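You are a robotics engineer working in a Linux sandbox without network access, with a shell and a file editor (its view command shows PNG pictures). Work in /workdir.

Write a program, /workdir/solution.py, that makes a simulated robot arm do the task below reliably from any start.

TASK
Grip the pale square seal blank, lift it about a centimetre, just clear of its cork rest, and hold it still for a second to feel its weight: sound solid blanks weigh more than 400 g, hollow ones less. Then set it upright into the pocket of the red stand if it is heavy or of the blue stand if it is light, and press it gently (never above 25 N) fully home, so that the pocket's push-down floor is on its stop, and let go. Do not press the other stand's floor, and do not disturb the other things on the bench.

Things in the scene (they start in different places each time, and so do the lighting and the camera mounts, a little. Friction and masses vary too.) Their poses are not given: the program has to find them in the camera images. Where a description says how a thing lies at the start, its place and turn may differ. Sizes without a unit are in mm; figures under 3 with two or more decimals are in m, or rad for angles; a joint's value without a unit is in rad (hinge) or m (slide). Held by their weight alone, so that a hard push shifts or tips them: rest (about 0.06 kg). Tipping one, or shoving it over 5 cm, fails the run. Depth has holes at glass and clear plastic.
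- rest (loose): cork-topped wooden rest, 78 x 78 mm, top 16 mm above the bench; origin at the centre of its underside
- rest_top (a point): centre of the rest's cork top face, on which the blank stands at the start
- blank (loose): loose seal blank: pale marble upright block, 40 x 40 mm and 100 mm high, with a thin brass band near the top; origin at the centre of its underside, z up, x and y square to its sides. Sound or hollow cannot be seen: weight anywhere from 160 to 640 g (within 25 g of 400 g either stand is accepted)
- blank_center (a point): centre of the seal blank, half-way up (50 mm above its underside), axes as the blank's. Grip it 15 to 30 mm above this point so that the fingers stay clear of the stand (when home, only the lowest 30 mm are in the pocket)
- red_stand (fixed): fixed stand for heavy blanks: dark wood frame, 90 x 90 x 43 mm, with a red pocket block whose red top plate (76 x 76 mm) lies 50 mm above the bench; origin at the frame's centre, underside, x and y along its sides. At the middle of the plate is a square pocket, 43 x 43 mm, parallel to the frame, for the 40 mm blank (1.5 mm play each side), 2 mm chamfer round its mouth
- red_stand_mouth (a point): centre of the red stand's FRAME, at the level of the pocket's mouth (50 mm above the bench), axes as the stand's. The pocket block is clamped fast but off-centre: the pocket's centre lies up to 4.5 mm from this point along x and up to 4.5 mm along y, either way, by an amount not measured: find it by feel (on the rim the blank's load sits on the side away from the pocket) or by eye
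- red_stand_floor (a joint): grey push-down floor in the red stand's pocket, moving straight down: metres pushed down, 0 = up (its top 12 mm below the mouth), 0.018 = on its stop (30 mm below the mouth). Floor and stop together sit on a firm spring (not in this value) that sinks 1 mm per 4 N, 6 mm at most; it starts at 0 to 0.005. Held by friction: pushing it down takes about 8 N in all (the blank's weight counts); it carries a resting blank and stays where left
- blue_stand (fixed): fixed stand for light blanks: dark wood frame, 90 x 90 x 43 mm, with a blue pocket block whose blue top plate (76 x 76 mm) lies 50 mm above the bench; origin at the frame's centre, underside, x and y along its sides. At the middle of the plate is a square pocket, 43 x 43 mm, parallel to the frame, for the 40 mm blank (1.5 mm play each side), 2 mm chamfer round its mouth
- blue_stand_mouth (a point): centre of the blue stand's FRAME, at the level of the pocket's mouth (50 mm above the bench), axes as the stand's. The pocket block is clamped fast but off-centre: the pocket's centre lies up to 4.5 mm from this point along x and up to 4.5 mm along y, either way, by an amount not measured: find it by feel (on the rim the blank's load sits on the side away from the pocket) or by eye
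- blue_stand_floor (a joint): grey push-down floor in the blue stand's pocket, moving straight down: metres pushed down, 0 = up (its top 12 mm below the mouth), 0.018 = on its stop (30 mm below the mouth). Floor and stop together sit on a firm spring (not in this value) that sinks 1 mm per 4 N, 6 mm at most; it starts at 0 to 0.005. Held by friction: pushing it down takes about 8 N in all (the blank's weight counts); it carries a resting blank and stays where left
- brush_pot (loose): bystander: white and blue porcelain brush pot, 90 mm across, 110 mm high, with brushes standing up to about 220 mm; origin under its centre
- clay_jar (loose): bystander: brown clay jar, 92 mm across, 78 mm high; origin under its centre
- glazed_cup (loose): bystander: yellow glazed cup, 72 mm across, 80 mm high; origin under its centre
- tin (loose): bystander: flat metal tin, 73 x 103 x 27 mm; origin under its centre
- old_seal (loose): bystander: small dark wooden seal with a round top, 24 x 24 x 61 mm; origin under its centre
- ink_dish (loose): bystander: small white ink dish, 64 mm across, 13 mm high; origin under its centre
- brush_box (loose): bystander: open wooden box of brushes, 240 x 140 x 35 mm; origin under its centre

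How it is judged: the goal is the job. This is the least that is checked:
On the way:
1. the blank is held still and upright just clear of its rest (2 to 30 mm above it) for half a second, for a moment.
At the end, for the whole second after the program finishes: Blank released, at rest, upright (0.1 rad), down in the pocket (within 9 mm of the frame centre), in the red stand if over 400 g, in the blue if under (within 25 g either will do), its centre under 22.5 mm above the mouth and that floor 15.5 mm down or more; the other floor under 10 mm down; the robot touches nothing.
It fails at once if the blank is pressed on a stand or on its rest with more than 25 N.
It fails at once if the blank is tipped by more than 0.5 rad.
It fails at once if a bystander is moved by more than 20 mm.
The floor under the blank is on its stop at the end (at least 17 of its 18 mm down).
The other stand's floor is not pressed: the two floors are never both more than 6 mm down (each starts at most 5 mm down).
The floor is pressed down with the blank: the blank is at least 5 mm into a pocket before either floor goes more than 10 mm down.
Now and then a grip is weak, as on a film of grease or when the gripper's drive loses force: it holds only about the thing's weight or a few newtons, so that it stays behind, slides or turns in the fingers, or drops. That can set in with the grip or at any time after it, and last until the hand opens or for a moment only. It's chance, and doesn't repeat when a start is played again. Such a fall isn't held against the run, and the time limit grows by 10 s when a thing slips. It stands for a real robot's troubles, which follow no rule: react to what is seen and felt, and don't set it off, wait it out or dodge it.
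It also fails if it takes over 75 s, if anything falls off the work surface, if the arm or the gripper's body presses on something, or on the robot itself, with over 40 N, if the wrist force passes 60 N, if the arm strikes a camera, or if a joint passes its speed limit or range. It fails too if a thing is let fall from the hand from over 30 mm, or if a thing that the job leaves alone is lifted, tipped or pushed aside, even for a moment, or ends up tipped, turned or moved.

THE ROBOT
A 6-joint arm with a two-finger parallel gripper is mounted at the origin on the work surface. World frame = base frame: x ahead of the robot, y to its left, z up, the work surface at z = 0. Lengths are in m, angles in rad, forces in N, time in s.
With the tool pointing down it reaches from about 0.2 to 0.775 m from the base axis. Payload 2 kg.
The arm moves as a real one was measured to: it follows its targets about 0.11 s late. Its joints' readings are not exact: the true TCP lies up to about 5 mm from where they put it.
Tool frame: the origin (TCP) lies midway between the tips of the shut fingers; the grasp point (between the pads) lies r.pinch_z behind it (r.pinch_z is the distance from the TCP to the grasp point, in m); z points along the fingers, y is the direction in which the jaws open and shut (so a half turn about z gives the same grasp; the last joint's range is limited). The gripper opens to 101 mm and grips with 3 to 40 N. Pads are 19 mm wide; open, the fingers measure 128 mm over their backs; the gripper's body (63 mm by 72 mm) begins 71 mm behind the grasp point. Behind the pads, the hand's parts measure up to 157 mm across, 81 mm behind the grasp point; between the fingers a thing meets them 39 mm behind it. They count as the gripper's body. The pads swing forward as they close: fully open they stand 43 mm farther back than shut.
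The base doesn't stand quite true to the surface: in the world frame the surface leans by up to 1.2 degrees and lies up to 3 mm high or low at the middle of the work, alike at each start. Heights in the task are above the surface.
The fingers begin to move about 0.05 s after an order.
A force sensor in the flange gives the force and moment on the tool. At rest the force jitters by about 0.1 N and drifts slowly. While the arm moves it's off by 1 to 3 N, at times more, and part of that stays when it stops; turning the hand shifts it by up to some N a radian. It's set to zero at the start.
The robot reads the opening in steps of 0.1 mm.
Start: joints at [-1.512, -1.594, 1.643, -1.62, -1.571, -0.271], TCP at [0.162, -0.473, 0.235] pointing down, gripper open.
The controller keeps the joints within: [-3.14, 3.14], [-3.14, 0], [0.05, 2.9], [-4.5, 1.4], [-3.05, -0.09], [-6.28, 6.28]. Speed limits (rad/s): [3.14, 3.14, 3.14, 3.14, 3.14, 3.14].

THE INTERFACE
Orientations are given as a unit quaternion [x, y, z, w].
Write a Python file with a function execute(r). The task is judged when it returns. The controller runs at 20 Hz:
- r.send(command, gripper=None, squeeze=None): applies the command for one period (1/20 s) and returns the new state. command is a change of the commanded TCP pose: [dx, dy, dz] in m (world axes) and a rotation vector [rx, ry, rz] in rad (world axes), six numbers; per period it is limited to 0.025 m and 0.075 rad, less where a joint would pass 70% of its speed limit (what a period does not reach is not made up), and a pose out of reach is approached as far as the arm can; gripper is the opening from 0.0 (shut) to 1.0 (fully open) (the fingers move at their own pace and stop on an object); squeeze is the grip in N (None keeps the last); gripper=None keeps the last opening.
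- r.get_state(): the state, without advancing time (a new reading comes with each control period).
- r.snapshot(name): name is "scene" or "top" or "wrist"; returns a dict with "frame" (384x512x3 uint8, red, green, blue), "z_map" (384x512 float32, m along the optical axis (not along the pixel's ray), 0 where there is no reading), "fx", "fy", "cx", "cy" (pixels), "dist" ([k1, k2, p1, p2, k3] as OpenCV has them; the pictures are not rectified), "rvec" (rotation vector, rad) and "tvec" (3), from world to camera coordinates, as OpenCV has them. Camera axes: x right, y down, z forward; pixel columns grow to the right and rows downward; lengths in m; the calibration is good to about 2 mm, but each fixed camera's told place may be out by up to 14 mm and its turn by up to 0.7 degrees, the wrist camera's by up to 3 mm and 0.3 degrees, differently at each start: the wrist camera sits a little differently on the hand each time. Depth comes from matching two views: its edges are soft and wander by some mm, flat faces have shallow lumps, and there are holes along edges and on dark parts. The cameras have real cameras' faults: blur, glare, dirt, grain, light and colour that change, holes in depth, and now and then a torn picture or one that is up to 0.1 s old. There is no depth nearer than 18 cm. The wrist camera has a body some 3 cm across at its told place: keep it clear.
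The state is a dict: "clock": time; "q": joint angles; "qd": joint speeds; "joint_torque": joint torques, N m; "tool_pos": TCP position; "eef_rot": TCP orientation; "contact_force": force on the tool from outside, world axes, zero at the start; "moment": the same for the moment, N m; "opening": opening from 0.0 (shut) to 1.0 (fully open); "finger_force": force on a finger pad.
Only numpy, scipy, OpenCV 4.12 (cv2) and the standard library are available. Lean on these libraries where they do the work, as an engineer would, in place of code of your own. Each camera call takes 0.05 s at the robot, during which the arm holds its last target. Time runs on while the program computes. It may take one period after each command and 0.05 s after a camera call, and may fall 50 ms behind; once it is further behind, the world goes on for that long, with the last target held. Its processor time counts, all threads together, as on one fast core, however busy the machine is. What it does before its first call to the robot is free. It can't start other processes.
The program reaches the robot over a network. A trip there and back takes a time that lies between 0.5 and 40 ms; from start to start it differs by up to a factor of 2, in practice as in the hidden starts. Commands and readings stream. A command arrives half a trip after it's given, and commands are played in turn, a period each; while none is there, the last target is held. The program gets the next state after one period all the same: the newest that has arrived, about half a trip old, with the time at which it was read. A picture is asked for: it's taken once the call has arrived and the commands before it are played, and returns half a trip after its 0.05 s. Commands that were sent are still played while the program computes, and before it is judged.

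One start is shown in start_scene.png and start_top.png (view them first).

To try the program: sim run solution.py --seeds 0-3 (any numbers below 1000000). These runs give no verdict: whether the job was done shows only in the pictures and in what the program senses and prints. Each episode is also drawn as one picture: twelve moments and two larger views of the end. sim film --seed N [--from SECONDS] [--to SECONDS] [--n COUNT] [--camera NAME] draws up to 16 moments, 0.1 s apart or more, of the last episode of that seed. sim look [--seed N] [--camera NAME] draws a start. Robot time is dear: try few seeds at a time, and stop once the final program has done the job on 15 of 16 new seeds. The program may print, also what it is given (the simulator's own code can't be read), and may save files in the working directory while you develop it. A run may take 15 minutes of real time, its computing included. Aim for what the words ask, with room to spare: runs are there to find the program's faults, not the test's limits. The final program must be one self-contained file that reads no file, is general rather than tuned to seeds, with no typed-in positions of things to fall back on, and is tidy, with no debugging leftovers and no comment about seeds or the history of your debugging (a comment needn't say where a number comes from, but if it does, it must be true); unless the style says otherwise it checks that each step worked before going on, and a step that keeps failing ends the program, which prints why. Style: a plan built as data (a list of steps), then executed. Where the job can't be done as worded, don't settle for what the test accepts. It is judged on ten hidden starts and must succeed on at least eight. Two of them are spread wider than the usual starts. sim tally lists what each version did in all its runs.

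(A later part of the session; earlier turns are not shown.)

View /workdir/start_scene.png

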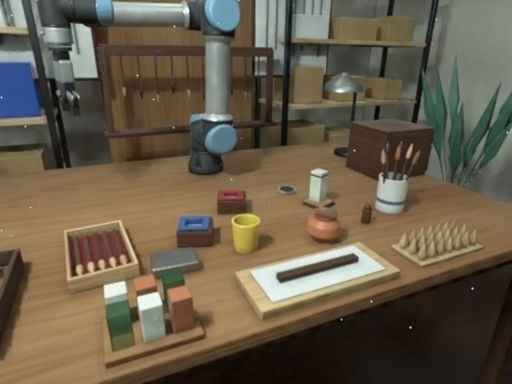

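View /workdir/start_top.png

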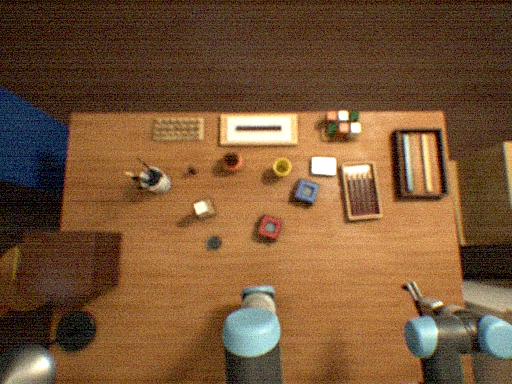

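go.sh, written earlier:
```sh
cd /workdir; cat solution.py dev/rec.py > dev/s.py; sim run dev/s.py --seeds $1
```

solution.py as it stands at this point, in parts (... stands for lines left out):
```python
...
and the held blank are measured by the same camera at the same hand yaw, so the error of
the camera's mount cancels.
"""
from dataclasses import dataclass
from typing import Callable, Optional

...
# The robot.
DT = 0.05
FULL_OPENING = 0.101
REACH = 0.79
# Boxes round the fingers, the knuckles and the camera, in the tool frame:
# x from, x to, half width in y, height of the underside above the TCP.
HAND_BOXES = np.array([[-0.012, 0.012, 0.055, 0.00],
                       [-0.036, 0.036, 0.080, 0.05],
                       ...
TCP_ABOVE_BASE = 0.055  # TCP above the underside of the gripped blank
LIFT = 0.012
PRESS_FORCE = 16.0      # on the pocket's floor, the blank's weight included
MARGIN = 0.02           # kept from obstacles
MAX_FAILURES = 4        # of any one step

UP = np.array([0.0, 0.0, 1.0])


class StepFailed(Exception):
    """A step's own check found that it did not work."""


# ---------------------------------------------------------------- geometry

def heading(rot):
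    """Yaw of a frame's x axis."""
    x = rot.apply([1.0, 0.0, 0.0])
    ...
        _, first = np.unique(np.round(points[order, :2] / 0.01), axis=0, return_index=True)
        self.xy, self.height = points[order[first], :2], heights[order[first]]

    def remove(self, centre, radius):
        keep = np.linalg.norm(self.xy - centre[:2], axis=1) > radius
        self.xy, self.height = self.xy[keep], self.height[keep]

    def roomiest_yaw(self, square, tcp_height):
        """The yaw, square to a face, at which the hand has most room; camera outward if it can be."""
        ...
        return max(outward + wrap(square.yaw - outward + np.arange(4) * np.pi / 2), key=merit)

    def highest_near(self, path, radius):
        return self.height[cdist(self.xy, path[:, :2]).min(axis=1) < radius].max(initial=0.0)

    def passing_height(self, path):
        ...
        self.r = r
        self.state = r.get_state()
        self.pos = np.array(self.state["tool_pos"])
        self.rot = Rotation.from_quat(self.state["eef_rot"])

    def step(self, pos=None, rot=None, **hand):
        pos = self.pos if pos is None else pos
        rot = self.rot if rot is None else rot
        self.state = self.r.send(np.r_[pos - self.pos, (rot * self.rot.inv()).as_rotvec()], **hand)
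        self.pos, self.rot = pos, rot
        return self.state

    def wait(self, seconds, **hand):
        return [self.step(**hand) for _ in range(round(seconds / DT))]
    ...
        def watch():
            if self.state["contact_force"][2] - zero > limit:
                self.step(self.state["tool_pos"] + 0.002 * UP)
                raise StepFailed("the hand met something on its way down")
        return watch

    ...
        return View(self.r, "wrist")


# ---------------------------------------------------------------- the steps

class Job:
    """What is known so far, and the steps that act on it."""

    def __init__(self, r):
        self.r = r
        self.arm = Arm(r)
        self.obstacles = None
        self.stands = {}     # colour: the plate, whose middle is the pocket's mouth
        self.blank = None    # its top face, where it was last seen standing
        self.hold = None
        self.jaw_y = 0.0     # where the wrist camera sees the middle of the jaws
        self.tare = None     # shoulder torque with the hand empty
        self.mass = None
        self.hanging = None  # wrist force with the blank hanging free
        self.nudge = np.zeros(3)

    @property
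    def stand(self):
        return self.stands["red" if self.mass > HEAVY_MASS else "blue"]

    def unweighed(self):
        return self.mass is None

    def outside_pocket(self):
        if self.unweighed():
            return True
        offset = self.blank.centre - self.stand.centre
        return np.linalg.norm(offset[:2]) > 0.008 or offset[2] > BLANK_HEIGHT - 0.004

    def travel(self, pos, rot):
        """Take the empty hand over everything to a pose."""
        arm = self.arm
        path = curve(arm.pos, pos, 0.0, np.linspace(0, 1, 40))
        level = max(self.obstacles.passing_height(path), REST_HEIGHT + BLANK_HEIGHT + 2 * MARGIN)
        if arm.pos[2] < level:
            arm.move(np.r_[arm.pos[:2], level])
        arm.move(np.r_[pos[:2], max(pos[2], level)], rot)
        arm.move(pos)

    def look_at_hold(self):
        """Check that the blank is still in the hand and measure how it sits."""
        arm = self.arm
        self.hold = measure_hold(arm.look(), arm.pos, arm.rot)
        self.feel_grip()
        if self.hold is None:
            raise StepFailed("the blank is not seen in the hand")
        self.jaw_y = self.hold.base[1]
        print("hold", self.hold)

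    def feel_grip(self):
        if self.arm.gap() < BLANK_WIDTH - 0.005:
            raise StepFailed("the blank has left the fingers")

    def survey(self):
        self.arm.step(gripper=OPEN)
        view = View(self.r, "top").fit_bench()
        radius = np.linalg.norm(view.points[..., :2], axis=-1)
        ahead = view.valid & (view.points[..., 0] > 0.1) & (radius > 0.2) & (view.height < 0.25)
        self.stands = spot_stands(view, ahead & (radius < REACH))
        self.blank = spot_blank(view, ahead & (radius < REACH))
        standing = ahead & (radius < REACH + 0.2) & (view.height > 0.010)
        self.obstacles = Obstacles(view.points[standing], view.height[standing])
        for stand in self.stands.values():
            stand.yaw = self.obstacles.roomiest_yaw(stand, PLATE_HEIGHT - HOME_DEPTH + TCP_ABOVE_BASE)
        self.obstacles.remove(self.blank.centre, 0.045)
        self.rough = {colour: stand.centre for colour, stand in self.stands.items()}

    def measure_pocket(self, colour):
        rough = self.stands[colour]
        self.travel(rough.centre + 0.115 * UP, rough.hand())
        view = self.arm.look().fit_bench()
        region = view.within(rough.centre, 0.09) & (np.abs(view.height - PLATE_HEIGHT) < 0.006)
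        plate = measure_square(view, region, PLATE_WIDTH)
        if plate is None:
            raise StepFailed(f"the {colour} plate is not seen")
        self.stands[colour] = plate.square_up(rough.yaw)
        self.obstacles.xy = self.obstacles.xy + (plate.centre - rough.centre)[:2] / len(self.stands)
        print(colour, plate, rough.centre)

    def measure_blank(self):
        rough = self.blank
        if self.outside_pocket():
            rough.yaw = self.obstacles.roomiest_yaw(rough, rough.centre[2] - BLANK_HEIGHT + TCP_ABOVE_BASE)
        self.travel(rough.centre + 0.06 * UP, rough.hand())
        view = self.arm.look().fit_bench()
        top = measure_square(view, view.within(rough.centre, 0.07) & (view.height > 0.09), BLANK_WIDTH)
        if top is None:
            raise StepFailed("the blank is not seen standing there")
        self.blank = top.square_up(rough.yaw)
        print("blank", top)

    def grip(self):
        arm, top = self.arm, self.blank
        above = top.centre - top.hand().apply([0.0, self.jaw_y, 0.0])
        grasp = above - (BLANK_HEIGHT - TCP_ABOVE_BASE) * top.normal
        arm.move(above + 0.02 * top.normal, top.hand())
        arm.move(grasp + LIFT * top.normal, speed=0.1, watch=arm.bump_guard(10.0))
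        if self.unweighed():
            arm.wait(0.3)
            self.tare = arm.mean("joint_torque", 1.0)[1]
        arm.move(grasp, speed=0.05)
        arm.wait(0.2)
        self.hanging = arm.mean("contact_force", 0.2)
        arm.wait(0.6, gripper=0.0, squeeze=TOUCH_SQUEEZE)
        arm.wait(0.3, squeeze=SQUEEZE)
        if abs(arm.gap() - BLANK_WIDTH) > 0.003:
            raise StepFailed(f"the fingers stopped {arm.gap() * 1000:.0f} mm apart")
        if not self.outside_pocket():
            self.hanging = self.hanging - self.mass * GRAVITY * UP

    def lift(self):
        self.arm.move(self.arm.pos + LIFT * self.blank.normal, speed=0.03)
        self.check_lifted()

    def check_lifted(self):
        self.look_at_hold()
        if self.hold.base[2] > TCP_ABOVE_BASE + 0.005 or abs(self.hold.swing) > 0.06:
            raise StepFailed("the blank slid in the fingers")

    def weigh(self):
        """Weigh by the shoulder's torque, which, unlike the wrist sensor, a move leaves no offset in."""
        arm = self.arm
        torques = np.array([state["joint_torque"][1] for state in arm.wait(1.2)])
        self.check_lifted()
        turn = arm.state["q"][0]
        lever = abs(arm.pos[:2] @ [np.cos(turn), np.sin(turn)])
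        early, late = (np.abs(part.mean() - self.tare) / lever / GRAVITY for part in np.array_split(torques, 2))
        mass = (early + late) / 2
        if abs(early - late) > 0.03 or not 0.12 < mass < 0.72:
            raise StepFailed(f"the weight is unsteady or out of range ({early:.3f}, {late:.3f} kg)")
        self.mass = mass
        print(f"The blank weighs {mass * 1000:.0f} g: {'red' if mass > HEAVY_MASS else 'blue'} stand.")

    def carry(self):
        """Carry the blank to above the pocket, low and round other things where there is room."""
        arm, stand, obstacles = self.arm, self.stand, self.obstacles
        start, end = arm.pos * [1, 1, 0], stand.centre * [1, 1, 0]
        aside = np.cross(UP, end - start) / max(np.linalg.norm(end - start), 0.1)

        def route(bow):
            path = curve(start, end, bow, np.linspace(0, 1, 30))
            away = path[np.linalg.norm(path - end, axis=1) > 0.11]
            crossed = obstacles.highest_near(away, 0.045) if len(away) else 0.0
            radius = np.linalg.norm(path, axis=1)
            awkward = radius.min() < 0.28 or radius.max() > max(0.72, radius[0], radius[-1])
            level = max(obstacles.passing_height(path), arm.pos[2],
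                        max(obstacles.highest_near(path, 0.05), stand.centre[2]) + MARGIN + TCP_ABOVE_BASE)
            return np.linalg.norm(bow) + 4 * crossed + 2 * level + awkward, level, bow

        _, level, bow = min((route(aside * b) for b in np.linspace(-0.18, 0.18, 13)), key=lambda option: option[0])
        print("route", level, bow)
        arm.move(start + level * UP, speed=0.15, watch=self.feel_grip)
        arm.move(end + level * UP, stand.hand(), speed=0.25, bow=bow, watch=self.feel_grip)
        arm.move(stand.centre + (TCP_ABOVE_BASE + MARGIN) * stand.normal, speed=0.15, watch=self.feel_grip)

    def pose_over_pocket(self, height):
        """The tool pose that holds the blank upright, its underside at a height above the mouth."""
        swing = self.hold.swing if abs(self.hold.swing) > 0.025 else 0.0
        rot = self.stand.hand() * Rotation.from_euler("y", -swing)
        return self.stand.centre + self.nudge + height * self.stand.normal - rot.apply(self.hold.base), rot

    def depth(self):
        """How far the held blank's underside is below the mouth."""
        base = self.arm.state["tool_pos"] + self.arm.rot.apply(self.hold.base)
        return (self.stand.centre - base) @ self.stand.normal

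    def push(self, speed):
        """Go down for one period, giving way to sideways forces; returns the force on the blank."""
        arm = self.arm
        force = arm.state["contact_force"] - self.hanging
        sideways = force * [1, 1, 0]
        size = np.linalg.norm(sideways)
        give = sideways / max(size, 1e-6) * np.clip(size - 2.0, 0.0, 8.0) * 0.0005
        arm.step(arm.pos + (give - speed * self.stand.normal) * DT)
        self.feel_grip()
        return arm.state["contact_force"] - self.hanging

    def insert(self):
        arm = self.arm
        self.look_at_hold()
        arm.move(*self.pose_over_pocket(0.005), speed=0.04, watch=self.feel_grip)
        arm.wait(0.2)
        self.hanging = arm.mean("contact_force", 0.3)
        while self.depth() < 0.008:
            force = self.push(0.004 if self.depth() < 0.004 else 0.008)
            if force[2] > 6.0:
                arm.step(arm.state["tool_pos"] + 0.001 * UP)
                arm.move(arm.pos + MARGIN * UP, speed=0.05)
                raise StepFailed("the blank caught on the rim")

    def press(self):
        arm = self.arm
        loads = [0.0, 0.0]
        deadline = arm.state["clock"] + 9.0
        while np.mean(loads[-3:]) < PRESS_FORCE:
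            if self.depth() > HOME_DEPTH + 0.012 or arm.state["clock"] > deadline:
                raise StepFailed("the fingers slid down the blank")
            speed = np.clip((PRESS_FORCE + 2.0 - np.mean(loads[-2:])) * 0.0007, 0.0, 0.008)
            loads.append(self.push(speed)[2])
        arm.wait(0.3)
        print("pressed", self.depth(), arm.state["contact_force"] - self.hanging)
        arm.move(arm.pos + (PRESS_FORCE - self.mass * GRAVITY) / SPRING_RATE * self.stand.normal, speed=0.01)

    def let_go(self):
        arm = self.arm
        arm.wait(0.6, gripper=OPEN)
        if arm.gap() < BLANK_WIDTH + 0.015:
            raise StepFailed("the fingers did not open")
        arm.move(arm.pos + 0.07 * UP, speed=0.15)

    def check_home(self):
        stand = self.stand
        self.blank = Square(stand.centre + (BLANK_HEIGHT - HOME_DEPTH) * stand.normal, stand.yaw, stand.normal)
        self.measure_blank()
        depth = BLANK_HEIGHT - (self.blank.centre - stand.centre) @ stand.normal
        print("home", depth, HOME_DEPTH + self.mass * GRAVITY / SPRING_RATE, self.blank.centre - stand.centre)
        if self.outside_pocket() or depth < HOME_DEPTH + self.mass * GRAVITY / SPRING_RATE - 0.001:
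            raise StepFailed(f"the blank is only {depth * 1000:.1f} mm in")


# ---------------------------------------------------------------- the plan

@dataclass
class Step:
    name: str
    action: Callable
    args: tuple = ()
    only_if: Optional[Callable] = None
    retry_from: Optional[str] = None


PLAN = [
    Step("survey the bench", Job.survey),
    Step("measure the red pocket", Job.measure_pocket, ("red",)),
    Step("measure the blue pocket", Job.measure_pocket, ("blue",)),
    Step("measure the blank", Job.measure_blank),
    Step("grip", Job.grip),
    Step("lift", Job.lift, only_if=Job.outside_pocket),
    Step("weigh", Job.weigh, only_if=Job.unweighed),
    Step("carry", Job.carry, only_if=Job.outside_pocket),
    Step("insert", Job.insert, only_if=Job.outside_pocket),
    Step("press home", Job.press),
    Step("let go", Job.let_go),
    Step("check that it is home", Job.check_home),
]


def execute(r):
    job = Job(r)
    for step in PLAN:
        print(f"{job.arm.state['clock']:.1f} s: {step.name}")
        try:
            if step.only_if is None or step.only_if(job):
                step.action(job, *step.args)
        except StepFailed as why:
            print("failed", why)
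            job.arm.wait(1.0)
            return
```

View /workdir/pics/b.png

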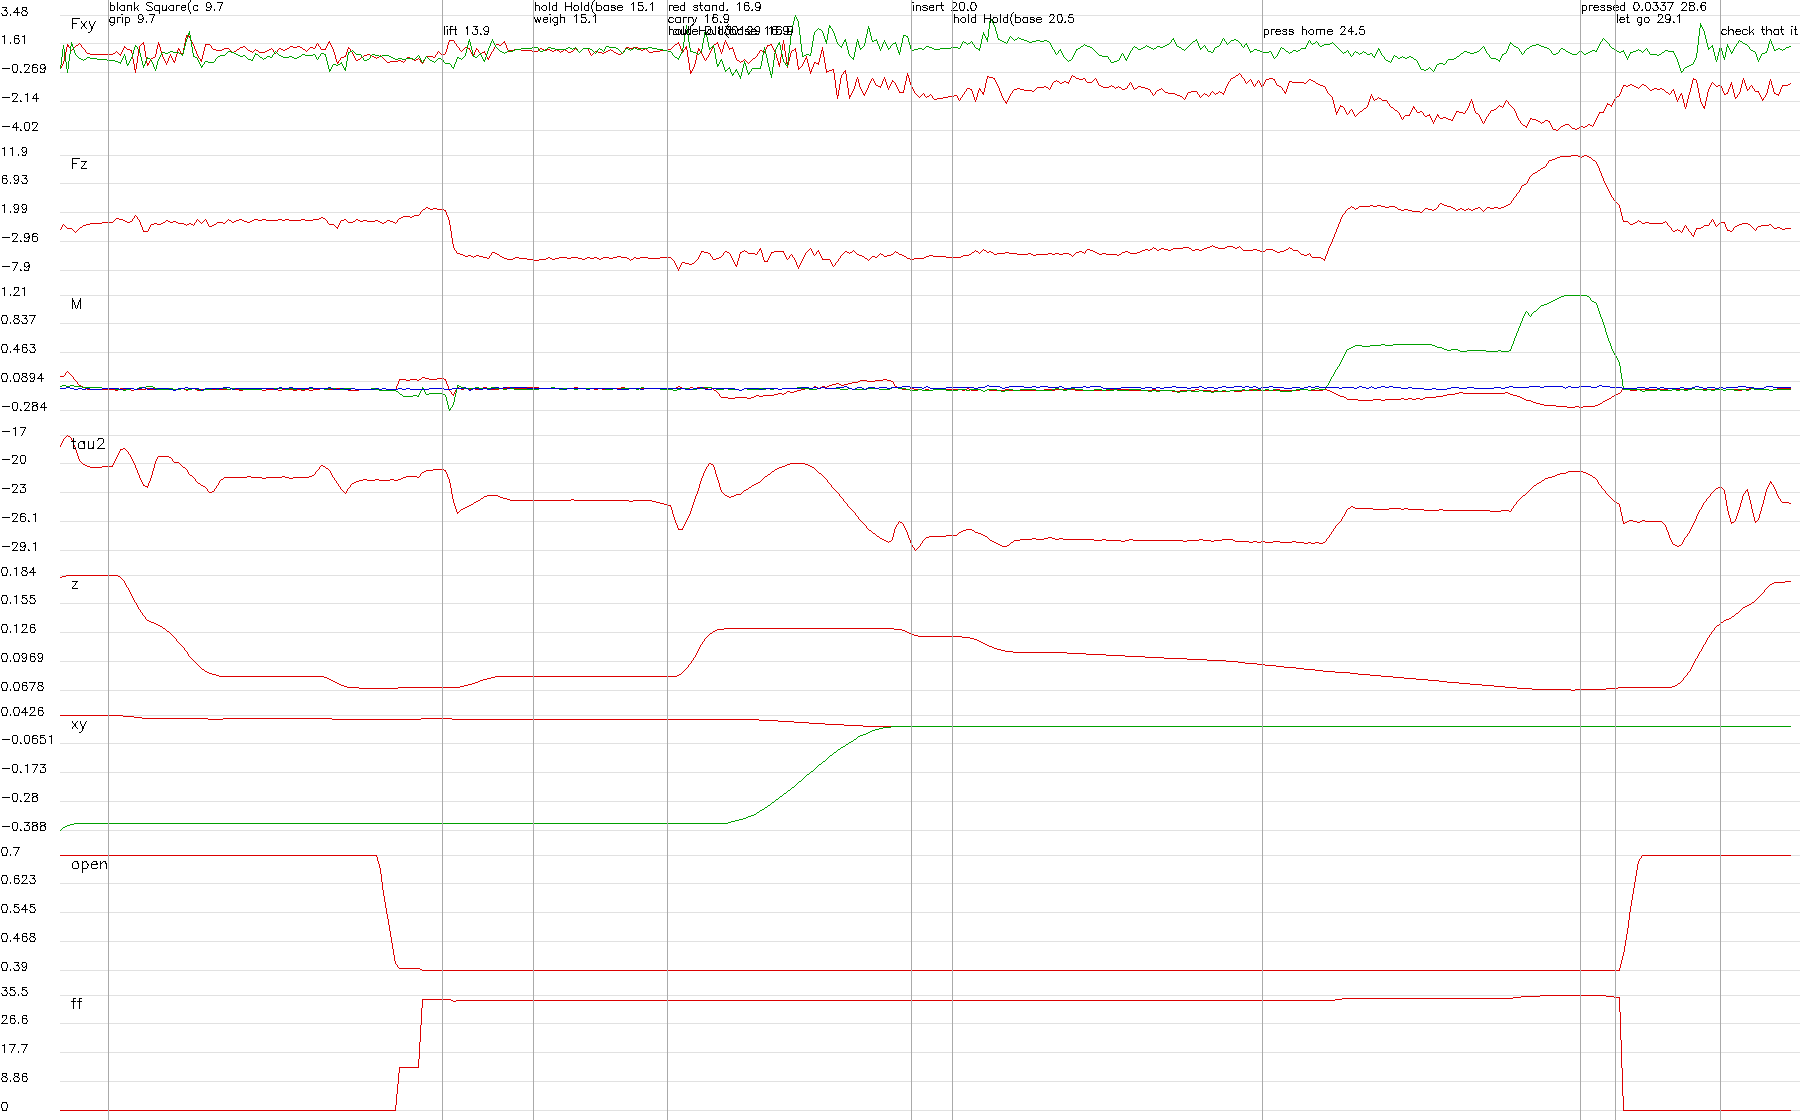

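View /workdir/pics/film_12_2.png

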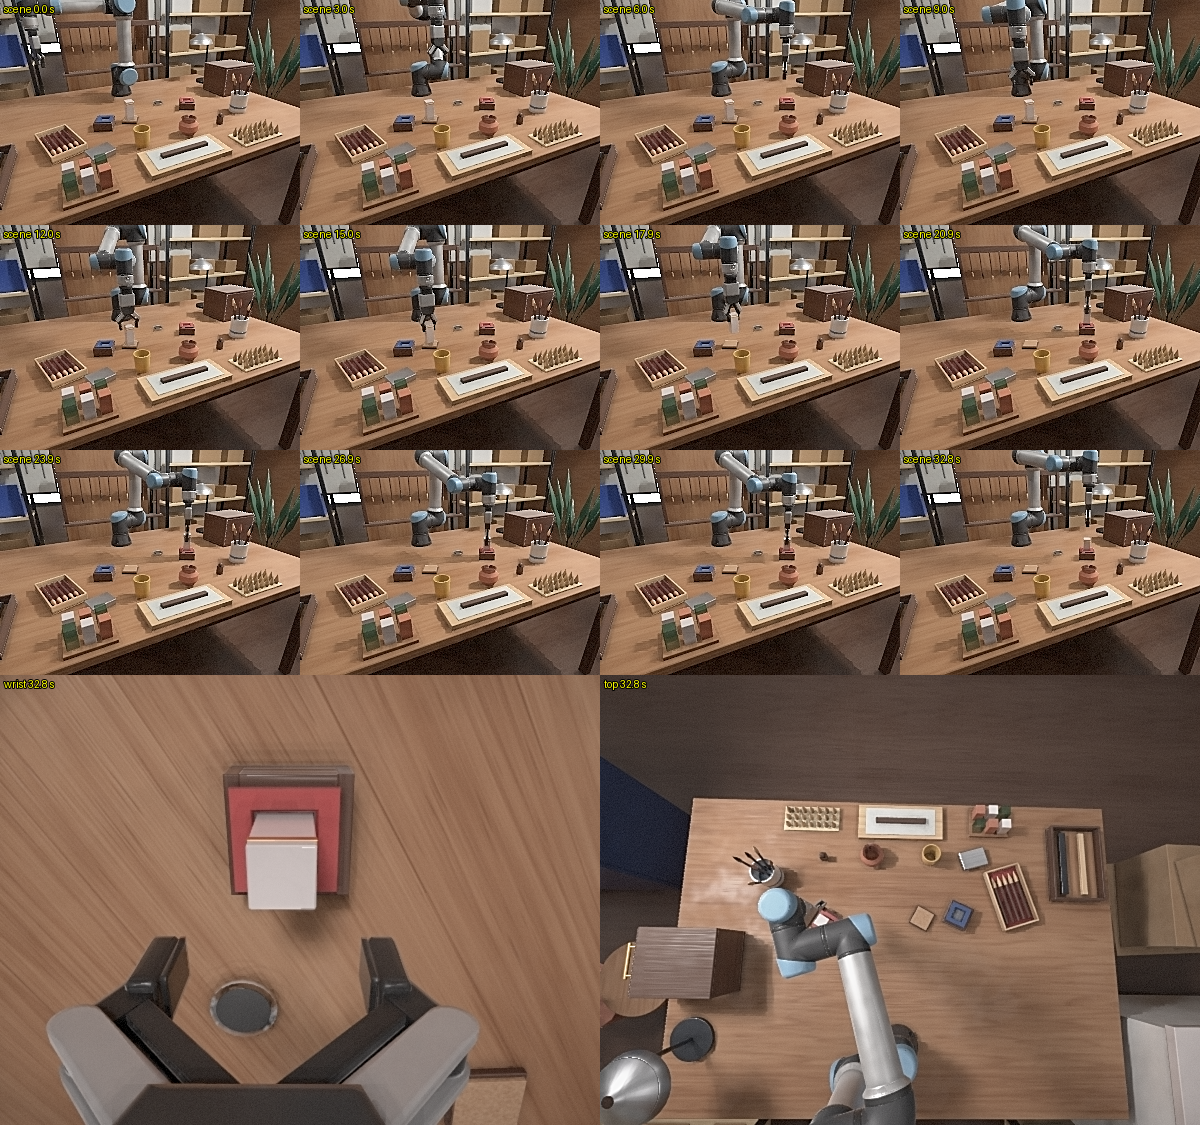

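```bash
cd /workdir; python3 - <<'E'
s=open('solution.py').read()
s=s.replace('''class StepFailed(Exception):
    """A step's own check found that it did not work."""
''','''class StepFailed(Exception):
    """A step's own check found that it did not work."""


class Mishandled(StepFailed):
    """The blank is not where or how it should be: it has to be found and gripped afresh."""
''')
s=s.replace('''MARGIN = 0.02           # kept from obstacles
''','''MARGIN = 0.02           # kept between the hand and other things
HOVER = 0.03            # kept under the carried blank
''')
s=s.replace('''    def remove(self, centre, radius):
        keep = np.linalg.norm(self.xy - centre[:2], axis=1) > radius
        self.xy, self.height = self.xy[keep], self.height[keep]
''','''    def cut_down(self, centre, radius, height):
        near = np.linalg.norm(self.xy - centre[:2], axis=1) < radius
        self.height[near] = np.minimum(self.height[near], height)
''')
s=s.replace('''        self.rot = Rotation.from_quat(self.state["eef_rot"])

    def step''','''        self.rot = Rotation.from_quat(self.state["eef_rot"])
        self.velocity = np.zeros(3)

    def step''')
s=s.replace('''        self.pos, self.rot = pos, rot
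        return self.state
''','''        self.velocity = (pos - self.pos) / DT
        self.pos, self.rot = pos, rot
        return self.state

    def brake(self):
        """Come smoothly to a stop, BRAKE_TIME times the present velocity further on."""
        velocity = self.velocity
        for share in np.linspace(1, 0, round(2 * BRAKE_TIME / DT) + 2)[1:]:
            self.step(self.pos + share * velocity * DT)
''')
s=s.replace("REACH = 0.79\n","REACH = 0.79\nBRAKE_TIME = 0.1\n")
s=s.replace('''raise StepFailed("the hand met something on its way down")''','''raise Mishandled("the hand met something on its way down")''')
a=s.index("# ---------------------------------------------------------------- the steps")
s=s[:a]+'''# ---------------------------------------------------------------- the steps

class Job:
    """What is known so far, and the steps that act on it."""

    def __init__(self, r):
        self.r = r
        self.arm = Arm(r)
        self.obstacles = None
        self.stands = {}      # colour: the plate, whose middle is the pocket's mouth
        self.blank = None     # its top face, where it was last seen standing
        self.hold = None
        self.jaw_y = 0.0      # where the wrist camera sees the middle of the jaws
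        self.tare = None      # shoulder torque with the hand empty
        self.mass = None
        self.hanging = None   # wrist force with the blank hanging free
        self.route = None     # height and bow of the way to the stand
        self.foothold = None  # height of what the held blank could be set down on

    @property
    def colour(self):
        return "red" if self.mass > HEAVY_MASS else "blue"

    @property
    def stand(self):
        return self.stands[self.colour]

    # Conditions

    def unweighed(self):
        return self.mass is None

    def outside_pocket(self):
        if self.unweighed():
            return True
        offset = self.blank.centre - self.stand.centre
        return np.linalg.norm(offset[:2]) > 0.008 or offset[2] > BLANK_HEIGHT - 0.004

    def holding(self):
        return abs(self.arm.gap() - BLANK_WIDTH) < 0.004

    def can_set_down(self):
        return self.holding() and self.foothold is not None

    # Helpers

    def feel_blank(self):
        if self.arm.gap() < BLANK_WIDTH - 0.004:
            raise Mishandled("the blank has left the fingers")

    def feel_grip(self):
        self.feel_blank()
        if self.arm.state["finger_force"] < SQUEEZE / 2:
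            raise Mishandled("the grip has gone weak")

    def see_hold(self):
        arm = self.arm
        hold = measure_hold(arm.look(), arm.pos, arm.rot)
        self.feel_blank()
        if hold is None:
            raise Mishandled("the blank is not seen in the hand")
        self.hold, self.jaw_y = hold, hold.base[1]
        print("hold", self.hold)

    def check_hold(self):
        """Check by eye and by feel that the blank sits as it was gripped."""
        self.see_hold()
        self.feel_grip()
        if self.hold.base[2] > TCP_ABOVE_BASE + 0.004 or abs(self.hold.swing) > 0.06:
            raise Mishandled("the blank slid in the fingers")

    def travel(self, pos, rot):
        """Take the hand over everything to a pose, keeping away from the robot's base."""
        arm = self.arm
        middle = (arm.pos + pos) / 2 * [1, 1, 0]
        bow = middle * max(0.36 / np.linalg.norm(middle) - 1, 0.0) * min(np.linalg.norm(pos - arm.pos) / 0.4, 1.0)
        path = curve(arm.pos, pos, bow, np.linspace(0, 1, 40))
        level = max(self.obstacles.passing_height(path), REST_HEIGHT + BLANK_HEIGHT + 2 * MARGIN)
        if arm.pos[2] < level:
            arm.move(np.r_[arm.pos[:2], level])
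        arm.move(np.r_[pos[:2], max(pos[2], level)], rot, bow=bow)
        arm.move(pos)

    def see_plate(self, colour, offset):
        """Measure a stand's plate, the TCP at an offset (tool axes) from where it is thought to be."""
        rough = self.stands[colour]
        self.travel(rough.centre + rough.hand().apply(offset), rough.hand())
        view = self.arm.look().fit_bench()
        region = view.within(rough.centre, 0.10) & (np.abs(view.height - PLATE_HEIGHT) < 0.006)
        plate = measure_square(view, region, PLATE_WIDTH)
        if plate is None:
            raise StepFailed(f"the {colour} plate is not seen")
        self.stands[colour] = plate.square_up(rough.yaw)
        print(colour, plate, rough.centre)
        return plate.centre - rough.centre

    def pose_over_pocket(self, height):
        """The tool pose that holds the blank upright, its underside at a height above the mouth."""
        swing = self.hold.swing if abs(self.hold.swing) > 0.025 else 0.0
        rot = self.stand.hand() * Rotation.from_euler("y", -swing)
        return self.stand.centre + height * self.stand.normal - rot.apply(self.hold.base), rot

    def underside(self):
        return self.arm.state["tool_pos"] + self.arm.rot.apply(self.hold.base)

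    def depth(self):
        """How far the held blank's underside is below the mouth."""
        return (self.stand.centre - self.underside()) @ self.stand.normal

    def push(self, speed):
        """Go into the pocket for one period, yielding sideways; returns the load on the blank."""
        arm = self.arm
        sideways = (arm.state["contact_force"] - self.hanging) * [1, 1, 0]
        size = max(np.linalg.norm(sideways), 1e-6)
        give = sideways / size * np.clip(size - 2.0, 0.0, 8.0) * 0.0005
        arm.step(arm.pos + (give - speed * self.stand.normal) * DT)
        self.feel_blank()
        return arm.state["contact_force"][2] - self.hanging[2]

    # Steps

    def survey(self):
        self.arm.step(gripper=OPEN)
        view = View(self.r, "top").fit_bench()
        radius = np.linalg.norm(view.points[..., :2], axis=-1)
        ahead = view.valid & (view.points[..., 0] > 0.1) & (radius > 0.2) & (view.height < 0.25)
        self.stands = spot_stands(view, ahead & (radius < REACH))
        self.blank = spot_blank(view, ahead & (radius < REACH))
        standing = ahead & (radius < REACH + 0.2) & (view.height > 0.009)
        self.obstacles = Obstacles(view.points[standing], view.height[standing])
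        for stand in self.stands.values():
            stand.yaw = self.obstacles.roomiest_yaw(stand, PLATE_HEIGHT - HOME_DEPTH + TCP_ABOVE_BASE)
        self.obstacles.cut_down(self.blank.centre, 0.045, REST_HEIGHT)

    def measure_pocket(self, colour):
        """Measure a pocket; how far the overhead camera was out also corrects the obstacle map."""
        error = self.see_plate(colour, [0.0, 0.0, -0.115])
        self.obstacles.xy += error[:2] / len(self.stands)

    def measure_blank(self):
        rough = self.blank
        if self.outside_pocket():
            rough.yaw = self.obstacles.roomiest_yaw(rough, rough.centre[2] - BLANK_HEIGHT + TCP_ABOVE_BASE)
        else:
            rough.yaw = self.stand.yaw
        self.travel(rough.centre + 0.06 * UP, rough.hand())
        view = self.arm.look().fit_bench()
        top = measure_square(view, view.within(rough.centre, 0.08) & (view.height > 0.09), BLANK_WIDTH)
        if top is None:
            raise Mishandled("the blank is not seen standing there")
        self.blank = top.square_up(rough.yaw)
        print("blank", top)

    def grip(self):
        arm, top = self.arm, self.blank
        above = top.centre - top.hand().apply([0.0, self.jaw_y, 0.0])
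        grasp = above - (BLANK_HEIGHT - TCP_ABOVE_BASE) * top.normal
        self.hold = Hold(np.array([0.0, self.jaw_y, TCP_ABOVE_BASE]), 0.0)
        arm.move(above + 0.015 * top.normal, top.hand())
        arm.move(grasp + LIFT * top.normal, speed=0.1, watch=arm.bump_guard(10.0))
        if self.unweighed():
            arm.wait(0.4)
            self.tare = arm.mean("joint_torque", 1.0)[1]
        arm.move(grasp, speed=0.05)
        arm.wait(0.2)
        if not self.outside_pocket():
            self.hanging = arm.mean("contact_force", 0.3) - self.mass * GRAVITY * UP
        arm.wait(0.6, gripper=0.0, squeeze=TOUCH_SQUEEZE)
        arm.wait(0.3, squeeze=SQUEEZE)
        if not self.holding():
            raise Mishandled(f"the fingers stopped {arm.gap() * 1000:.0f} mm apart")
        self.feel_grip()

    def lift(self):
        self.foothold = self.blank.centre[2] - BLANK_HEIGHT
        self.arm.move(self.arm.pos + LIFT * self.blank.normal, speed=0.03, watch=self.feel_grip)
        self.check_hold()

    def weigh(self):
        """Weigh by the shoulder's torque: every move leaves an offset in the wrist sensor."""
        arm = self.arm
        torques = np.array([state["joint_torque"][1] for state in arm.wait(1.2)])
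        self.check_hold()
        turn = arm.state["q"][0]
        lever = abs(arm.pos[:2] @ [np.cos(turn), np.sin(turn)])
        early, late = (abs(part.mean() - self.tare) / lever / GRAVITY for part in np.array_split(torques, 2))
        mass = (early + late) / 2
        if abs(early - late) > 0.03 or not 0.12 < mass < 0.72:
            raise Mishandled(f"the weight is unsteady or out of range ({early:.3f}, {late:.3f} kg)")
        self.mass = mass
        print(f"The blank weighs {mass * 1000:.0f} g: {self.colour} stand.")

    def rise(self):
        """Choose a way to the stand, low and round other things where there is room, and rise to it."""
        arm, stand, obstacles = self.arm, self.stand, self.obstacles
        start, end = arm.pos * [1, 1, 0], stand.centre * [1, 1, 0]
        aside = np.cross(UP, end - start) / max(np.linalg.norm(end - start), 0.1)
        options = []
        for bow in np.linspace(-0.18, 0.18, 13)[:, None] * aside:
            path = curve(start, end, bow, np.linspace(0, 1, 30))
            crossed = obstacles.highest_near(path[np.linalg.norm(path - end, axis=1) > 0.11], 0.045)
            radius = np.linalg.norm(path, axis=1)
            awkward = radius.min() < 0.28 or radius.max() > max(0.72, radius[0], radius[-1])
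            under = max(obstacles.highest_near(path, 0.05), stand.centre[2])
            level = max(obstacles.passing_height(path), under + HOVER + TCP_ABOVE_BASE, arm.pos[2])
            options.append((np.linalg.norm(bow) + 4 * crossed + 2 * level + awkward, level, bow))
        _, level, bow = min(options, key=lambda option: option[0])
        self.route = level, bow
        print("route", level, bow)
        arm.move(start + level * UP, speed=0.12, watch=self.feel_grip)
        self.check_hold()

    def carry(self):
        arm = self.arm
        level, bow = self.route
        pos, rot = self.pose_over_pocket(HOVER)
        self.foothold = None

        def watch():
            """If the grip weakens over bare bench, stop so that the blank can be set down."""
            self.feel_blank()
            stop = arm.pos + BRAKE_TIME * arm.velocity
            if arm.state["finger_force"] < SQUEEZE / 2 and self.obstacles.highest_near(stop[None], 0.05) == 0:
                stand = self.stand
                self.foothold = stand.centre[2] - PLATE_HEIGHT - (stop - stand.centre)[:2] @ stand.normal[:2]
                raise Mishandled("the grip has gone weak")

        arm.move(np.r_[pos[:2], level], rot, speed=0.25, bow=bow, watch=watch)
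        if level > pos[2] + 0.01:
            self.see_hold()
            arm.move(*self.pose_over_pocket(HOVER), speed=0.12, watch=self.feel_blank)

    def insert(self):
        arm = self.arm
        self.see_hold()
        pos, rot = self.pose_over_pocket(0.005)
        arm.move(np.r_[pos[:2], max(pos[2], arm.pos[2])], rot, speed=0.05, watch=self.feel_blank)
        arm.move(pos, speed=0.04, watch=self.feel_blank)
        self.see_hold()
        if self.depth() < -0.002:
            arm.move(*self.pose_over_pocket(0.004), speed=0.02, watch=self.feel_blank)
        self.hanging = arm.mean("contact_force", 0.3)
        while self.depth() < 0.008:
            if self.push(0.004 if self.depth() < 0.004 else 0.008) > 6.0:
                arm.step(arm.state["tool_pos"] + 0.001 * UP)
                raise StepFailed("the blank caught on its way into the pocket")

    def press(self):
        """Press, slowing as the load grows, until the stop's spring gives PRESS_FORCE; then ease off."""
        arm = self.arm
        loads = [0.0, 0.0]
        deadline = arm.state["clock"] + 9.0
        while np.mean(loads[-3:]) < PRESS_FORCE:
            if self.depth() > HOME_DEPTH + 0.009 or arm.state["clock"] > deadline:
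                raise Mishandled("the fingers slid down the blank")
            loads.append(self.push(np.clip((PRESS_FORCE + 2.0 - np.mean(loads[-2:])) * 0.0007, 0.0, 0.008)))
        arm.wait(0.3)
        print("pressed", self.depth(), arm.state["contact_force"] - self.hanging)
        arm.move(arm.pos + (PRESS_FORCE - self.mass * GRAVITY) / SPRING_RATE * self.stand.normal, speed=0.01)

    def let_go(self):
        arm = self.arm
        self.foothold = None
        arm.wait(0.6, gripper=OPEN)
        if arm.gap() < BLANK_WIDTH + 0.015:
            raise StepFailed("the fingers did not open")
        arm.move(np.r_[arm.pos[:2], max(arm.pos[2], min(arm.pos[2] + 0.09, 0.18))], speed=0.2)

    def check_home(self):
        """Check by eye that the blank is as deep as the stop, on its spring, lets it be."""
        stand = self.stand
        self.blank = Square(stand.centre + (BLANK_HEIGHT - HOME_DEPTH) * stand.normal, stand.yaw, stand.normal)
        self.measure_blank()
        depth = BLANK_HEIGHT - (self.blank.centre - stand.centre) @ stand.normal
        print("home", depth, HOME_DEPTH + self.mass * GRAVITY / SPRING_RATE, self.blank.centre - stand.centre)
        if self.outside_pocket() or depth < HOME_DEPTH + self.mass * GRAVITY / SPRING_RATE - 0.001:
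            raise Mishandled(f"the blank is only {depth * 1000:.1f} mm in")
        print(f"The blank is home in the {self.colour} stand, {depth * 1000:.1f} mm deep.")

    def remeasure_pocket(self):
        """Look at the pocket again, past the held blank."""
        self.arm.move(self.arm.pos + HOVER * UP, speed=0.06, watch=self.feel_blank)
        self.see_plate(self.colour, [-0.04, 0.0, -0.15])
        self.see_hold()
        pos, rot = self.pose_over_pocket(HOVER)
        self.arm.move(np.r_[pos[:2], self.arm.pos[2]], rot, speed=0.12, watch=self.feel_blank)
        self.arm.move(pos, speed=0.12, watch=self.feel_blank)

    def stop(self):
        self.arm.brake()

    def set_down(self):
        """Lower the blank until it stands, by eye and then by feel: it may be sliding meanwhile."""
        arm = self.arm
        while self.holding():
            self.hold = measure_hold(arm.look(), arm.pos, arm.rot) or self.hold
            left = self.underside()[2] - self.foothold
            if left < 0.007:
                break
            arm.move(arm.pos - max(0.6 * left, min(left - 0.004, 0.008)) * UP, speed=0.12, watch=arm.bump_guard(8.0))
        zero = arm.mean("contact_force", 0.1)[2]
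        while (self.holding() and self.underside()[2] > self.foothold - 0.002
               and arm.state["contact_force"][2] - zero < 3.0):
            arm.step(arm.pos - 0.005 * DT * UP)

    def search(self):
        """Look down from higher up for the blank, standing somewhere below the hand."""
        arm = self.arm
        arm.move(np.r_[arm.pos[:2], min(arm.pos[2] + 0.06, 0.36)], pointing_down(heading(arm.rot)))
        view = arm.look().fit_bench()
        in_reach = np.linalg.norm(view.points[..., :2], axis=-1) < REACH
        top = measure_square(view, view.within(arm.pos, 0.25) & in_reach & (view.height > 0.09), BLANK_WIDTH)
        if top is None:
            raise StepFailed("the blank is not seen standing upright")
        self.blank = top


# ---------------------------------------------------------------- the plan

@dataclass(frozen=True)
class Step:
    name: str
    action: Callable
    args: tuple = ()
    only_if: Optional[Callable] = None
    before_retry: tuple = ()


LOOK = [
    Step("survey the bench", Job.survey),
    Step("measure the red pocket", Job.measure_pocket, ("red",)),
    Step("measure the blue pocket", Job.measure_pocket, ("blue",)),
]
PLACE = [
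    Step("measure the blank", Job.measure_blank),
    Step("grip", Job.grip),
    Step("lift", Job.lift, only_if=Job.outside_pocket),
    Step("weigh", Job.weigh, only_if=Job.unweighed),
    Step("rise", Job.rise, only_if=Job.outside_pocket),
    Step("carry", Job.carry, only_if=Job.outside_pocket),
    Step("insert", Job.insert, only_if=Job.outside_pocket,
         before_retry=(Step("measure the pocket again", Job.remeasure_pocket),)),
    Step("press home", Job.press),
    Step("let go", Job.let_go),
    Step("check that it is home", Job.check_home),
]
RECOVER = [
    Step("stop", Job.stop),
    Step("set the blank down", Job.set_down, only_if=Job.can_set_down),
    Step("open the hand", Job.let_go),
    Step("search for the blank", Job.search),
]
PLAN = LOOK + PLACE


def execute(r):
    job = Job(r)
    to_do = list(PLAN)
    failures = Counter()
    while to_do:
        step = to_do.pop(0)
        if step.only_if and not step.only_if(job):
            continue
        print(f"{job.arm.state['clock']:.1f} s: {step.name}")
        try:
            step.action(job, *step.args)
        except StepFailed as why:
            failures[step.name] += 1
            if failures[step.name] >= MAX_FAILURES:
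                print(f"Giving up: '{step.name}' keeps failing: {why}.")
                return
            print(f"'{step.name}' failed: {why}.")
            to_do = RECOVER + PLACE if isinstance(why, Mishandled) else [*step.before_retry, step, *to_do]
'''
s=s.replace("from dataclasses","from collections import Counter\nfrom dataclasses")
s=s.replace('''        return self.height[cdist(self.xy, path[:, :2]).min(axis=1) < radius].max(initial=0.0)''','''        return self.height[(cdist(self.xy, path[:, :2]) < radius).any(axis=1)].max(initial=0.0)''')
open('solution.py','w').write(s)
E
bash dev/go.sh 4-9 | cut -c1-170
```

```text
seed 4: ran (34.88 s, 0.53 s of it while the program computed)
  peaks (forces smoothed over 0.04 s; joint_speed as a share of its limit): {'wrist_N': 16.58, 'joint_speed': 0.31}
  printed:
    0.0 s: survey the bench
    0.1 s: measure the red pocket
    red Square(centre=array([0.4973, 0.3184, 0.0432]), yaw=np.float64(1.193981628306412), normal=array([0.0154, 0.0087, 0.9998])) [0.4936 0.3195 0.0313]
    5.8 s: measure the blue pocket
    blue Square(centre=array([ 0.5045, -0.1538,  0.0458]), yaw=np.float64(-0.014932412732894751), normal=array([ 0.0143, -0.0007,  0.9999])) [ 0.4927 -0.1557  0.0331]
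    9.1 s: measure the blank
    blank Square(centre=array([ 0.6745, -0.0089,  0.1096]), yaw=np.float64(-0.019265707556421), normal=array([0.0153, 0.0018, 0.9999]))
    10.9 s: grip
    15.3 s: lift
    hold Hold(base=array([ 0.0006, -0.    ,  0.0536]), swing=np.float64(-0.0008982954515279914))
    16.2 s: weigh
    hold Hold(base=array([ 0.0007, -0.    ,  0.0532]), swing=np.float64(0.001132259083008666))
    The blank weighs 225 g: blue stand.
    17.9 s: rise
    route 0.13911241234135882 [ 0. -0.  0.]
    hold Hold(base=array([ 0.0007, -0.    ,  0.0538]), swing=np.float64(0.0008063799212838801))
    19.3 s: carry
    20.9 s: insert
    hold Hold(base=array([ 0.0009, -0.    ,  0.0535]), swing=np.float64(0.004700693968619903))
    hold Hold(base=array([ 0.0007, -0.0002,  0.0536]), swing=np.float64(0.0012821212663406782))
    26.8 s: press home
    pressed 0.033325658809011595 [-2.3269  2.8256 16.4622]
    31.3 s: let go
    32.7 s: check that it is home
    blank Square(centre=array([ 0.5053, -0.1536,  0.1152]), yaw=np.float64(-0.012819614528149892), normal=array([ 0.0145, -0.0006,  0.9999]))
    home 0.03056367540065237 0.03055204517878186 [0.0007 0.0002 0.0694]
    The blank is home in the blue stand, 30.6 mm deep.
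    log 3
seed 5: ran (41.97 s, 0.6 s of it while the program computed)
  peaks (forces smoothed over 0.04 s; joint_speed as a share of its limit): {'wrist_N': 15.4, 'joint_speed': 0.26}
  printed:
    0.0 s: survey the bench
    0.1 s: measure the red pocket
    red Square(centre=array([ 0.5709, -0.0019,  0.0448]), yaw=np.float64(-0.5357775964776563), normal=array([0.014 , 0.0035, 0.9999])) [ 0.5732 -0.0044  0.0415]
    4.5 s: measure the blue pocket
    blue Square(centre=array([0.5069, 0.1367, 0.0447]), yaw=np.float64(-0.3114031257732468), normal=array([0.0144, 0.0054, 0.9999])) [0.5087 0.1333 0.0405]
    6.2 s: measure the blank
    blank Square(centre=array([ 0.5285, -0.2026,  0.1122]), yaw=np.float64(-0.3621532876798854), normal=array([0.0127, 0.0012, 0.9999]))
    8.6 s: grip
    'grip' failed: the grip has gone weak.
    12.9 s: stop
    13.2 s: open the hand
    14.6 s: search for the blank
    15.3 s: measure the blank
    blank Square(centre=array([ 0.5286, -0.2025,  0.1122]), yaw=np.float64(-0.3692700600657446), normal=array([0.0128, 0.0012, 0.9999]))
    16.3 s: grip
    20.7 s: lift
    hold Hold(base=array([0.0002, 0.0004, 0.0532]), swing=np.float64(-0.002467208030645566))
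    21.7 s: weigh
    hold Hold(base=array([0.0003, 0.0004, 0.0528]), swing=np.float64(-0.00012459995766834358))
    The blank weighs 198 g: blue stand.
    23.3 s: rise
    route 0.13925299231859403 [-0.0599 -0.0038  0.    ]
    hold Hold(base=array([0.0003, 0.0005, 0.0534]), swing=np.float64(-0.002313969174770614))
    24.7 s: carry
    hold Hold(base=array([0.0002, 0.0004, 0.0533]), swing=np.float64(-0.005363126997847927))
    28.6 s: insert
    hold Hold(base=array([0.0002, 0.0005, 0.0532]), swing=np.float64(-0.001633515433180102))
    hold Hold(base=array([0.0003, 0.0004, 0.053 ]), swing=np.float64(-0.0012452545301647176))
    34.1 s: press home
    pressed 0.03234736835915526 [-3.1512 -0.9928 16.2426]
    38.4 s: let go
    39.8 s: check that it is home
    blank Square(centre=array([0.5076, 0.1373, 0.1142]), yaw=np.float64(-0.3206888160829737), normal=array([0.0144, 0.0054, 0.9999]))
    home 0.03050271016103856 0.030484682531269472 [0.0007 0.0006 0.0695]
    The blank is home in the blue stand, 30.5 mm deep.
    log 5
seed 6: ran (32.6 s, 0.56 s of it while the program computed)
  peaks (forces smoothed over 0.04 s; joint_speed as a share of its limit): {'wrist_N': 11.95, 'joint_speed': 0.26}
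  printed:
    0.0 s: survey the bench
    0.1 s: measure the red pocket
    red Square(centre=array([0.5531, 0.0078, 0.0489]), yaw=np.float64(-0.18941480261032045), normal=array([0.015 , 0.0009, 0.9999])) [0.5522 0.0047 0.0502]
    4.5 s: measure the blue pocket
    blue Square(centre=array([0.5415, 0.3602, 0.0471]), yaw=np.float64(0.4332678043584548), normal=array([0.0157, 0.0065, 0.9999])) [0.5408 0.3571 0.0459]
    6.6 s: measure the blank
    blank Square(centre=array([ 0.5462, -0.167 ,  0.116 ]), yaw=np.float64(-0.4375140998515521), normal=array([ 0.0135, -0.0014,  0.9999]))
    9.5 s: grip
    13.9 s: lift
    hold Hold(base=array([-0.0003,  0.0006,  0.0563]), swing=np.float64(-0.014210164222588657))
    14.9 s: weigh
    hold Hold(base=array([-0.0001,  0.0007,  0.0557]), swing=np.float64(-0.010955810344098397))
    The blank weighs 529 g: red stand.
    16.5 s: rise
    route 0.13872189874430782 [-0.  0.  0.]
    hold Hold(base=array([-0.0001,  0.0006,  0.0561]), swing=np.float64(-0.010322311021999098))
    17.8 s: carry
    19.1 s: insert
    hold Hold(base=array([-0.0004,  0.0007,  0.0567]), swing=np.float64(-0.016204484582011753))
    hold Hold(base=array([-0.    ,  0.0006,  0.0555]), swing=np.float64(-0.008981156432465526))
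    24.5 s: press home
    pressed 0.03459251525894408 [-3.3012  0.7264 16.1893]
    29.1 s: let go
    30.4 s: check that it is home
    blank Square(centre=array([0.5539, 0.0084, 0.1177]), yaw=np.float64(-0.18313929072705798), normal=array([0.015 , 0.0009, 0.9999]))
    home 0.031226017225206903 0.03129682376545543 [0.0008 0.0006 0.0688]
    The blank is home in the red stand, 31.2 mm deep.
    log 2
seed 7: ran (37.78 s, 0.54 s of it while the program computed)
  peaks (forces smoothed over 0.04 s; joint_speed as a share of its limit): {'wrist_N': 14.77, 'joint_speed': 0.7}
  printed:
    0.0 s: survey the bench
    0.1 s: measure the red pocket
    red Square(centre=array([0.538 , 0.3395, 0.0468]), yaw=np.float64(1.9721094484603259), normal=array([0.0113, 0.0104, 0.9999])) [0.534  0.3363 0.0459]
    5.8 s: measure the blue pocket
    blue Square(centre=array([0.491 , 0.0456, 0.0492]), yaw=np.float64(-0.25136860205664696), normal=array([0.0172, 0.0029, 0.9998])) [0.4946 0.039  0.0487]
    11.2 s: measure the blank
    blank Square(centre=array([ 0.4465, -0.2626,  0.1168]), yaw=np.float64(-1.3867304792881816), normal=array([ 0.0121, -0.0039,  0.9999]))
    13.2 s: grip
    17.6 s: lift
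    hold Hold(base=array([ 0.0001, -0.0001,  0.0534]), swing=np.float64(-0.005860928108520175))
    18.6 s: weigh
    hold Hold(base=array([-0.0001, -0.    ,  0.054 ]), swing=np.float64(-0.009466757380885139))
    The blank weighs 180 g: blue stand.
    20.3 s: rise
    route 0.1385330670928546 [-0.  0.  0.]
    hold Hold(base=array([ 0.0001, -0.    ,  0.0541]), swing=np.float64(-0.007021055159440372))
    21.6 s: carry
    23.8 s: insert
    hold Hold(base=array([-0.0007,  0.0002,  0.0539]), swing=np.float64(-0.008230257613956174))
    hold Hold(base=array([-0.0007,  0.0001,  0.0538]), swing=np.float64(-0.008104951106951112))
    29.5 s: press home
    pressed 0.03328185595445645 [-2.6571  0.5952 16.9566]
    34.2 s: let go
    35.6 s: check that it is home
    blank Square(centre=array([0.4924, 0.046 , 0.1184]), yaw=np.float64(-0.2571653100949977), normal=array([0.0173, 0.003 , 0.9998]))
    home 0.030753567942839732 0.030441050504994627 [0.0014 0.0004 0.0692]
    The blank is home in the blue stand, 30.8 mm deep.
    log 4
seed 8: ran (40.7 s, 0.66 s of it while the program computed)
  peaks (forces smoothed over 0.04 s; joint_speed as a share of its limit): {'wrist_N': 14.22, 'joint_speed': 0.36}
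  printed:
    0.0 s: survey the bench
    0.1 s: measure the red pocket
    red Square(centre=array([ 0.5035, -0.1914,  0.0488]), yaw=np.float64(-0.14220163354242898), normal=array([0.0138, 0.0032, 0.9999])) [ 0.5042 -0.2034  0.0594]
    3.5 s: measure the blue pocket
    blue Square(centre=array([0.4982, 0.177 , 0.0471]), yaw=np.float64(-0.2818686069776781), normal=array([0.016 , 0.0076, 0.9998])) [0.5063 0.1667 0.0581]
    5.8 s: measure the blank
    blank Square(centre=array([ 0.4884, -0.0584,  0.1145]), yaw=np.float64(0.10870603009979757), normal=array([0.0145, 0.0047, 0.9999]))
    7.4 s: grip
    11.8 s: lift
    hold Hold(base=array([ 0.0001, -0.0009,  0.0536]), swing=np.float64(-0.0006666402559312025))
    12.8 s: weigh
    hold Hold(base=array([ 0.0001, -0.001 ,  0.0537]), swing=np.float64(-0.002054640304487913))
    The blank weighs 297 g: blue stand.
    14.5 s: rise
    route 0.13890526215833662 [-0.  0.  0.]
    hold Hold(base=array([ 0.0001, -0.0008,  0.0539]), swing=np.float64(-0.0038401386812464133))
    15.8 s: carry
    17.5 s: insert
    hold Hold(base=array([ 0.0001, -0.0008,  0.0541]), swing=np.float64(-0.0023018416366116018))
    hold Hold(base=array([ 0.0002, -0.0007,  0.0531]), swing=np.float64(-0.0005757230679478403))
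    23.4 s: press home
    'press home' failed: the fingers slid down the blank.
    28.8 s: stop
    29.1 s: open the hand
    30.4 s: search for the blank
    31.2 s: measure the blank
    blank Square(centre=array([0.499 , 0.1774, 0.1164]), yaw=np.float64(-0.28640345013540447), normal=array([0.016 , 0.0078, 0.9998]))
    32.2 s: grip
    35.4 s: press home
    pressed 0.03423932245561813 [-2.5253  0.0286 16.5863]
    37.2 s: let go
    38.5 s: check that it is home
    blank Square(centre=array([0.4993, 0.1775, 0.1163]), yaw=np.float64(-0.28434122489703917), normal=array([0.016 , 0.0077, 0.9998]))
    home 0.030771872580169085 0.030729406117598137 [0.0011 0.0005 0.0692]
    The blank is home in the blue stand, 30.8 mm deep.
    log 6
seed 9: ran (44.44 s, 0.68 s of it while the program computed)
  peaks (forces smoothed over 0.04 s; joint_speed as a share of its limit): {'wrist_N': 11.58, 'joint_speed': 0.31}
  printed:
    0.0 s: survey the bench
    0.1 s: measure the red pocket
    red Square(centre=array([0.5523, 0.2977, 0.0458]), yaw=np.float64(0.512883748508616), normal=array([0.0106, 0.0062, 0.9999])) [0.5722 0.3034 0.0455]
    5.5 s: measure the blue pocket
    blue Square(centre=array([ 0.4456, -0.1043,  0.049 ]), yaw=np.float64(-0.5088459455341994), normal=array([0.011 , 0.0033, 0.9999])) [ 0.4578 -0.1003  0.0506]
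    8.0 s: measure the blank
    blank Square(centre=array([ 0.5449, -0.221 ,  0.1147]), yaw=np.float64(-1.0244850165736321), normal=array([0.0114, 0.0036, 0.9999]))
    9.3 s: grip
    13.7 s: lift
    hold Hold(base=array([-0.0002,  0.0012,  0.0525]), swing=np.float64(0.003237153848368697))
    14.6 s: weigh
    hold Hold(base=array([-0.0004,  0.0013,  0.0529]), swing=np.float64(-0.0013276368043759422))
    The blank weighs 592 g: red stand.
    16.3 s: rise
    route 0.13927496751022894 [-0.  0.  0.]
    hold Hold(base=array([-0.0002,  0.0013,  0.0543]), swing=np.float64(0.0024281572191124402))
    17.7 s: carry
    21.1 s: insert
    hold Hold(base=array([-0.0003,  0.0011,  0.0533]), swing=np.float64(0.003220833149176779))
    hold Hold(base=array([-0.0005,  0.0009,  0.0541]), swing=np.float64(-0.002601095885340185))
    27.1 s: press home
    'press home' failed: the fingers slid down the blank.
    32.7 s: stop
    33.0 s: open the hand
    34.3 s: search for the blank
    35.1 s: measure the blank
    blank Square(centre=array([0.5527, 0.2986, 0.1144]), yaw=np.float64(0.5104123422569188), normal=array([0.0107, 0.0062, 0.9999]))
    36.0 s: grip
    39.3 s: press home
    pressed 0.034093205135354264 [-2.7235 -1.2243 17.1273]
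    40.9 s: let go
    42.3 s: check that it is home
    blank Square(centre=array([0.5526, 0.2987, 0.1143]), yaw=np.float64(0.5098740475393041), normal=array([0.0109, 0.0063, 0.9999]))
    home 0.03143487093853685 0.031451318819901125 [0.0004 0.001  0.0686]
    The blank is home in the red stand, 31.4 mm deep.
    log 7
seed 4 drawn, picture: /workdir/pics/film_18_4.png
seed 5 drawn, picture: /workdir/pics/film_18_5.png
seed 6 drawn, picture: /workdir/pics/film_18_6.png
seed 7 drawn, picture: /workdir/pics/film_18_7.png
seed 8 drawn, picture: /workdir/pics/film_18_8.png
seed 9 drawn, picture: /workdir/pics/film_18_9.png
6 run
```

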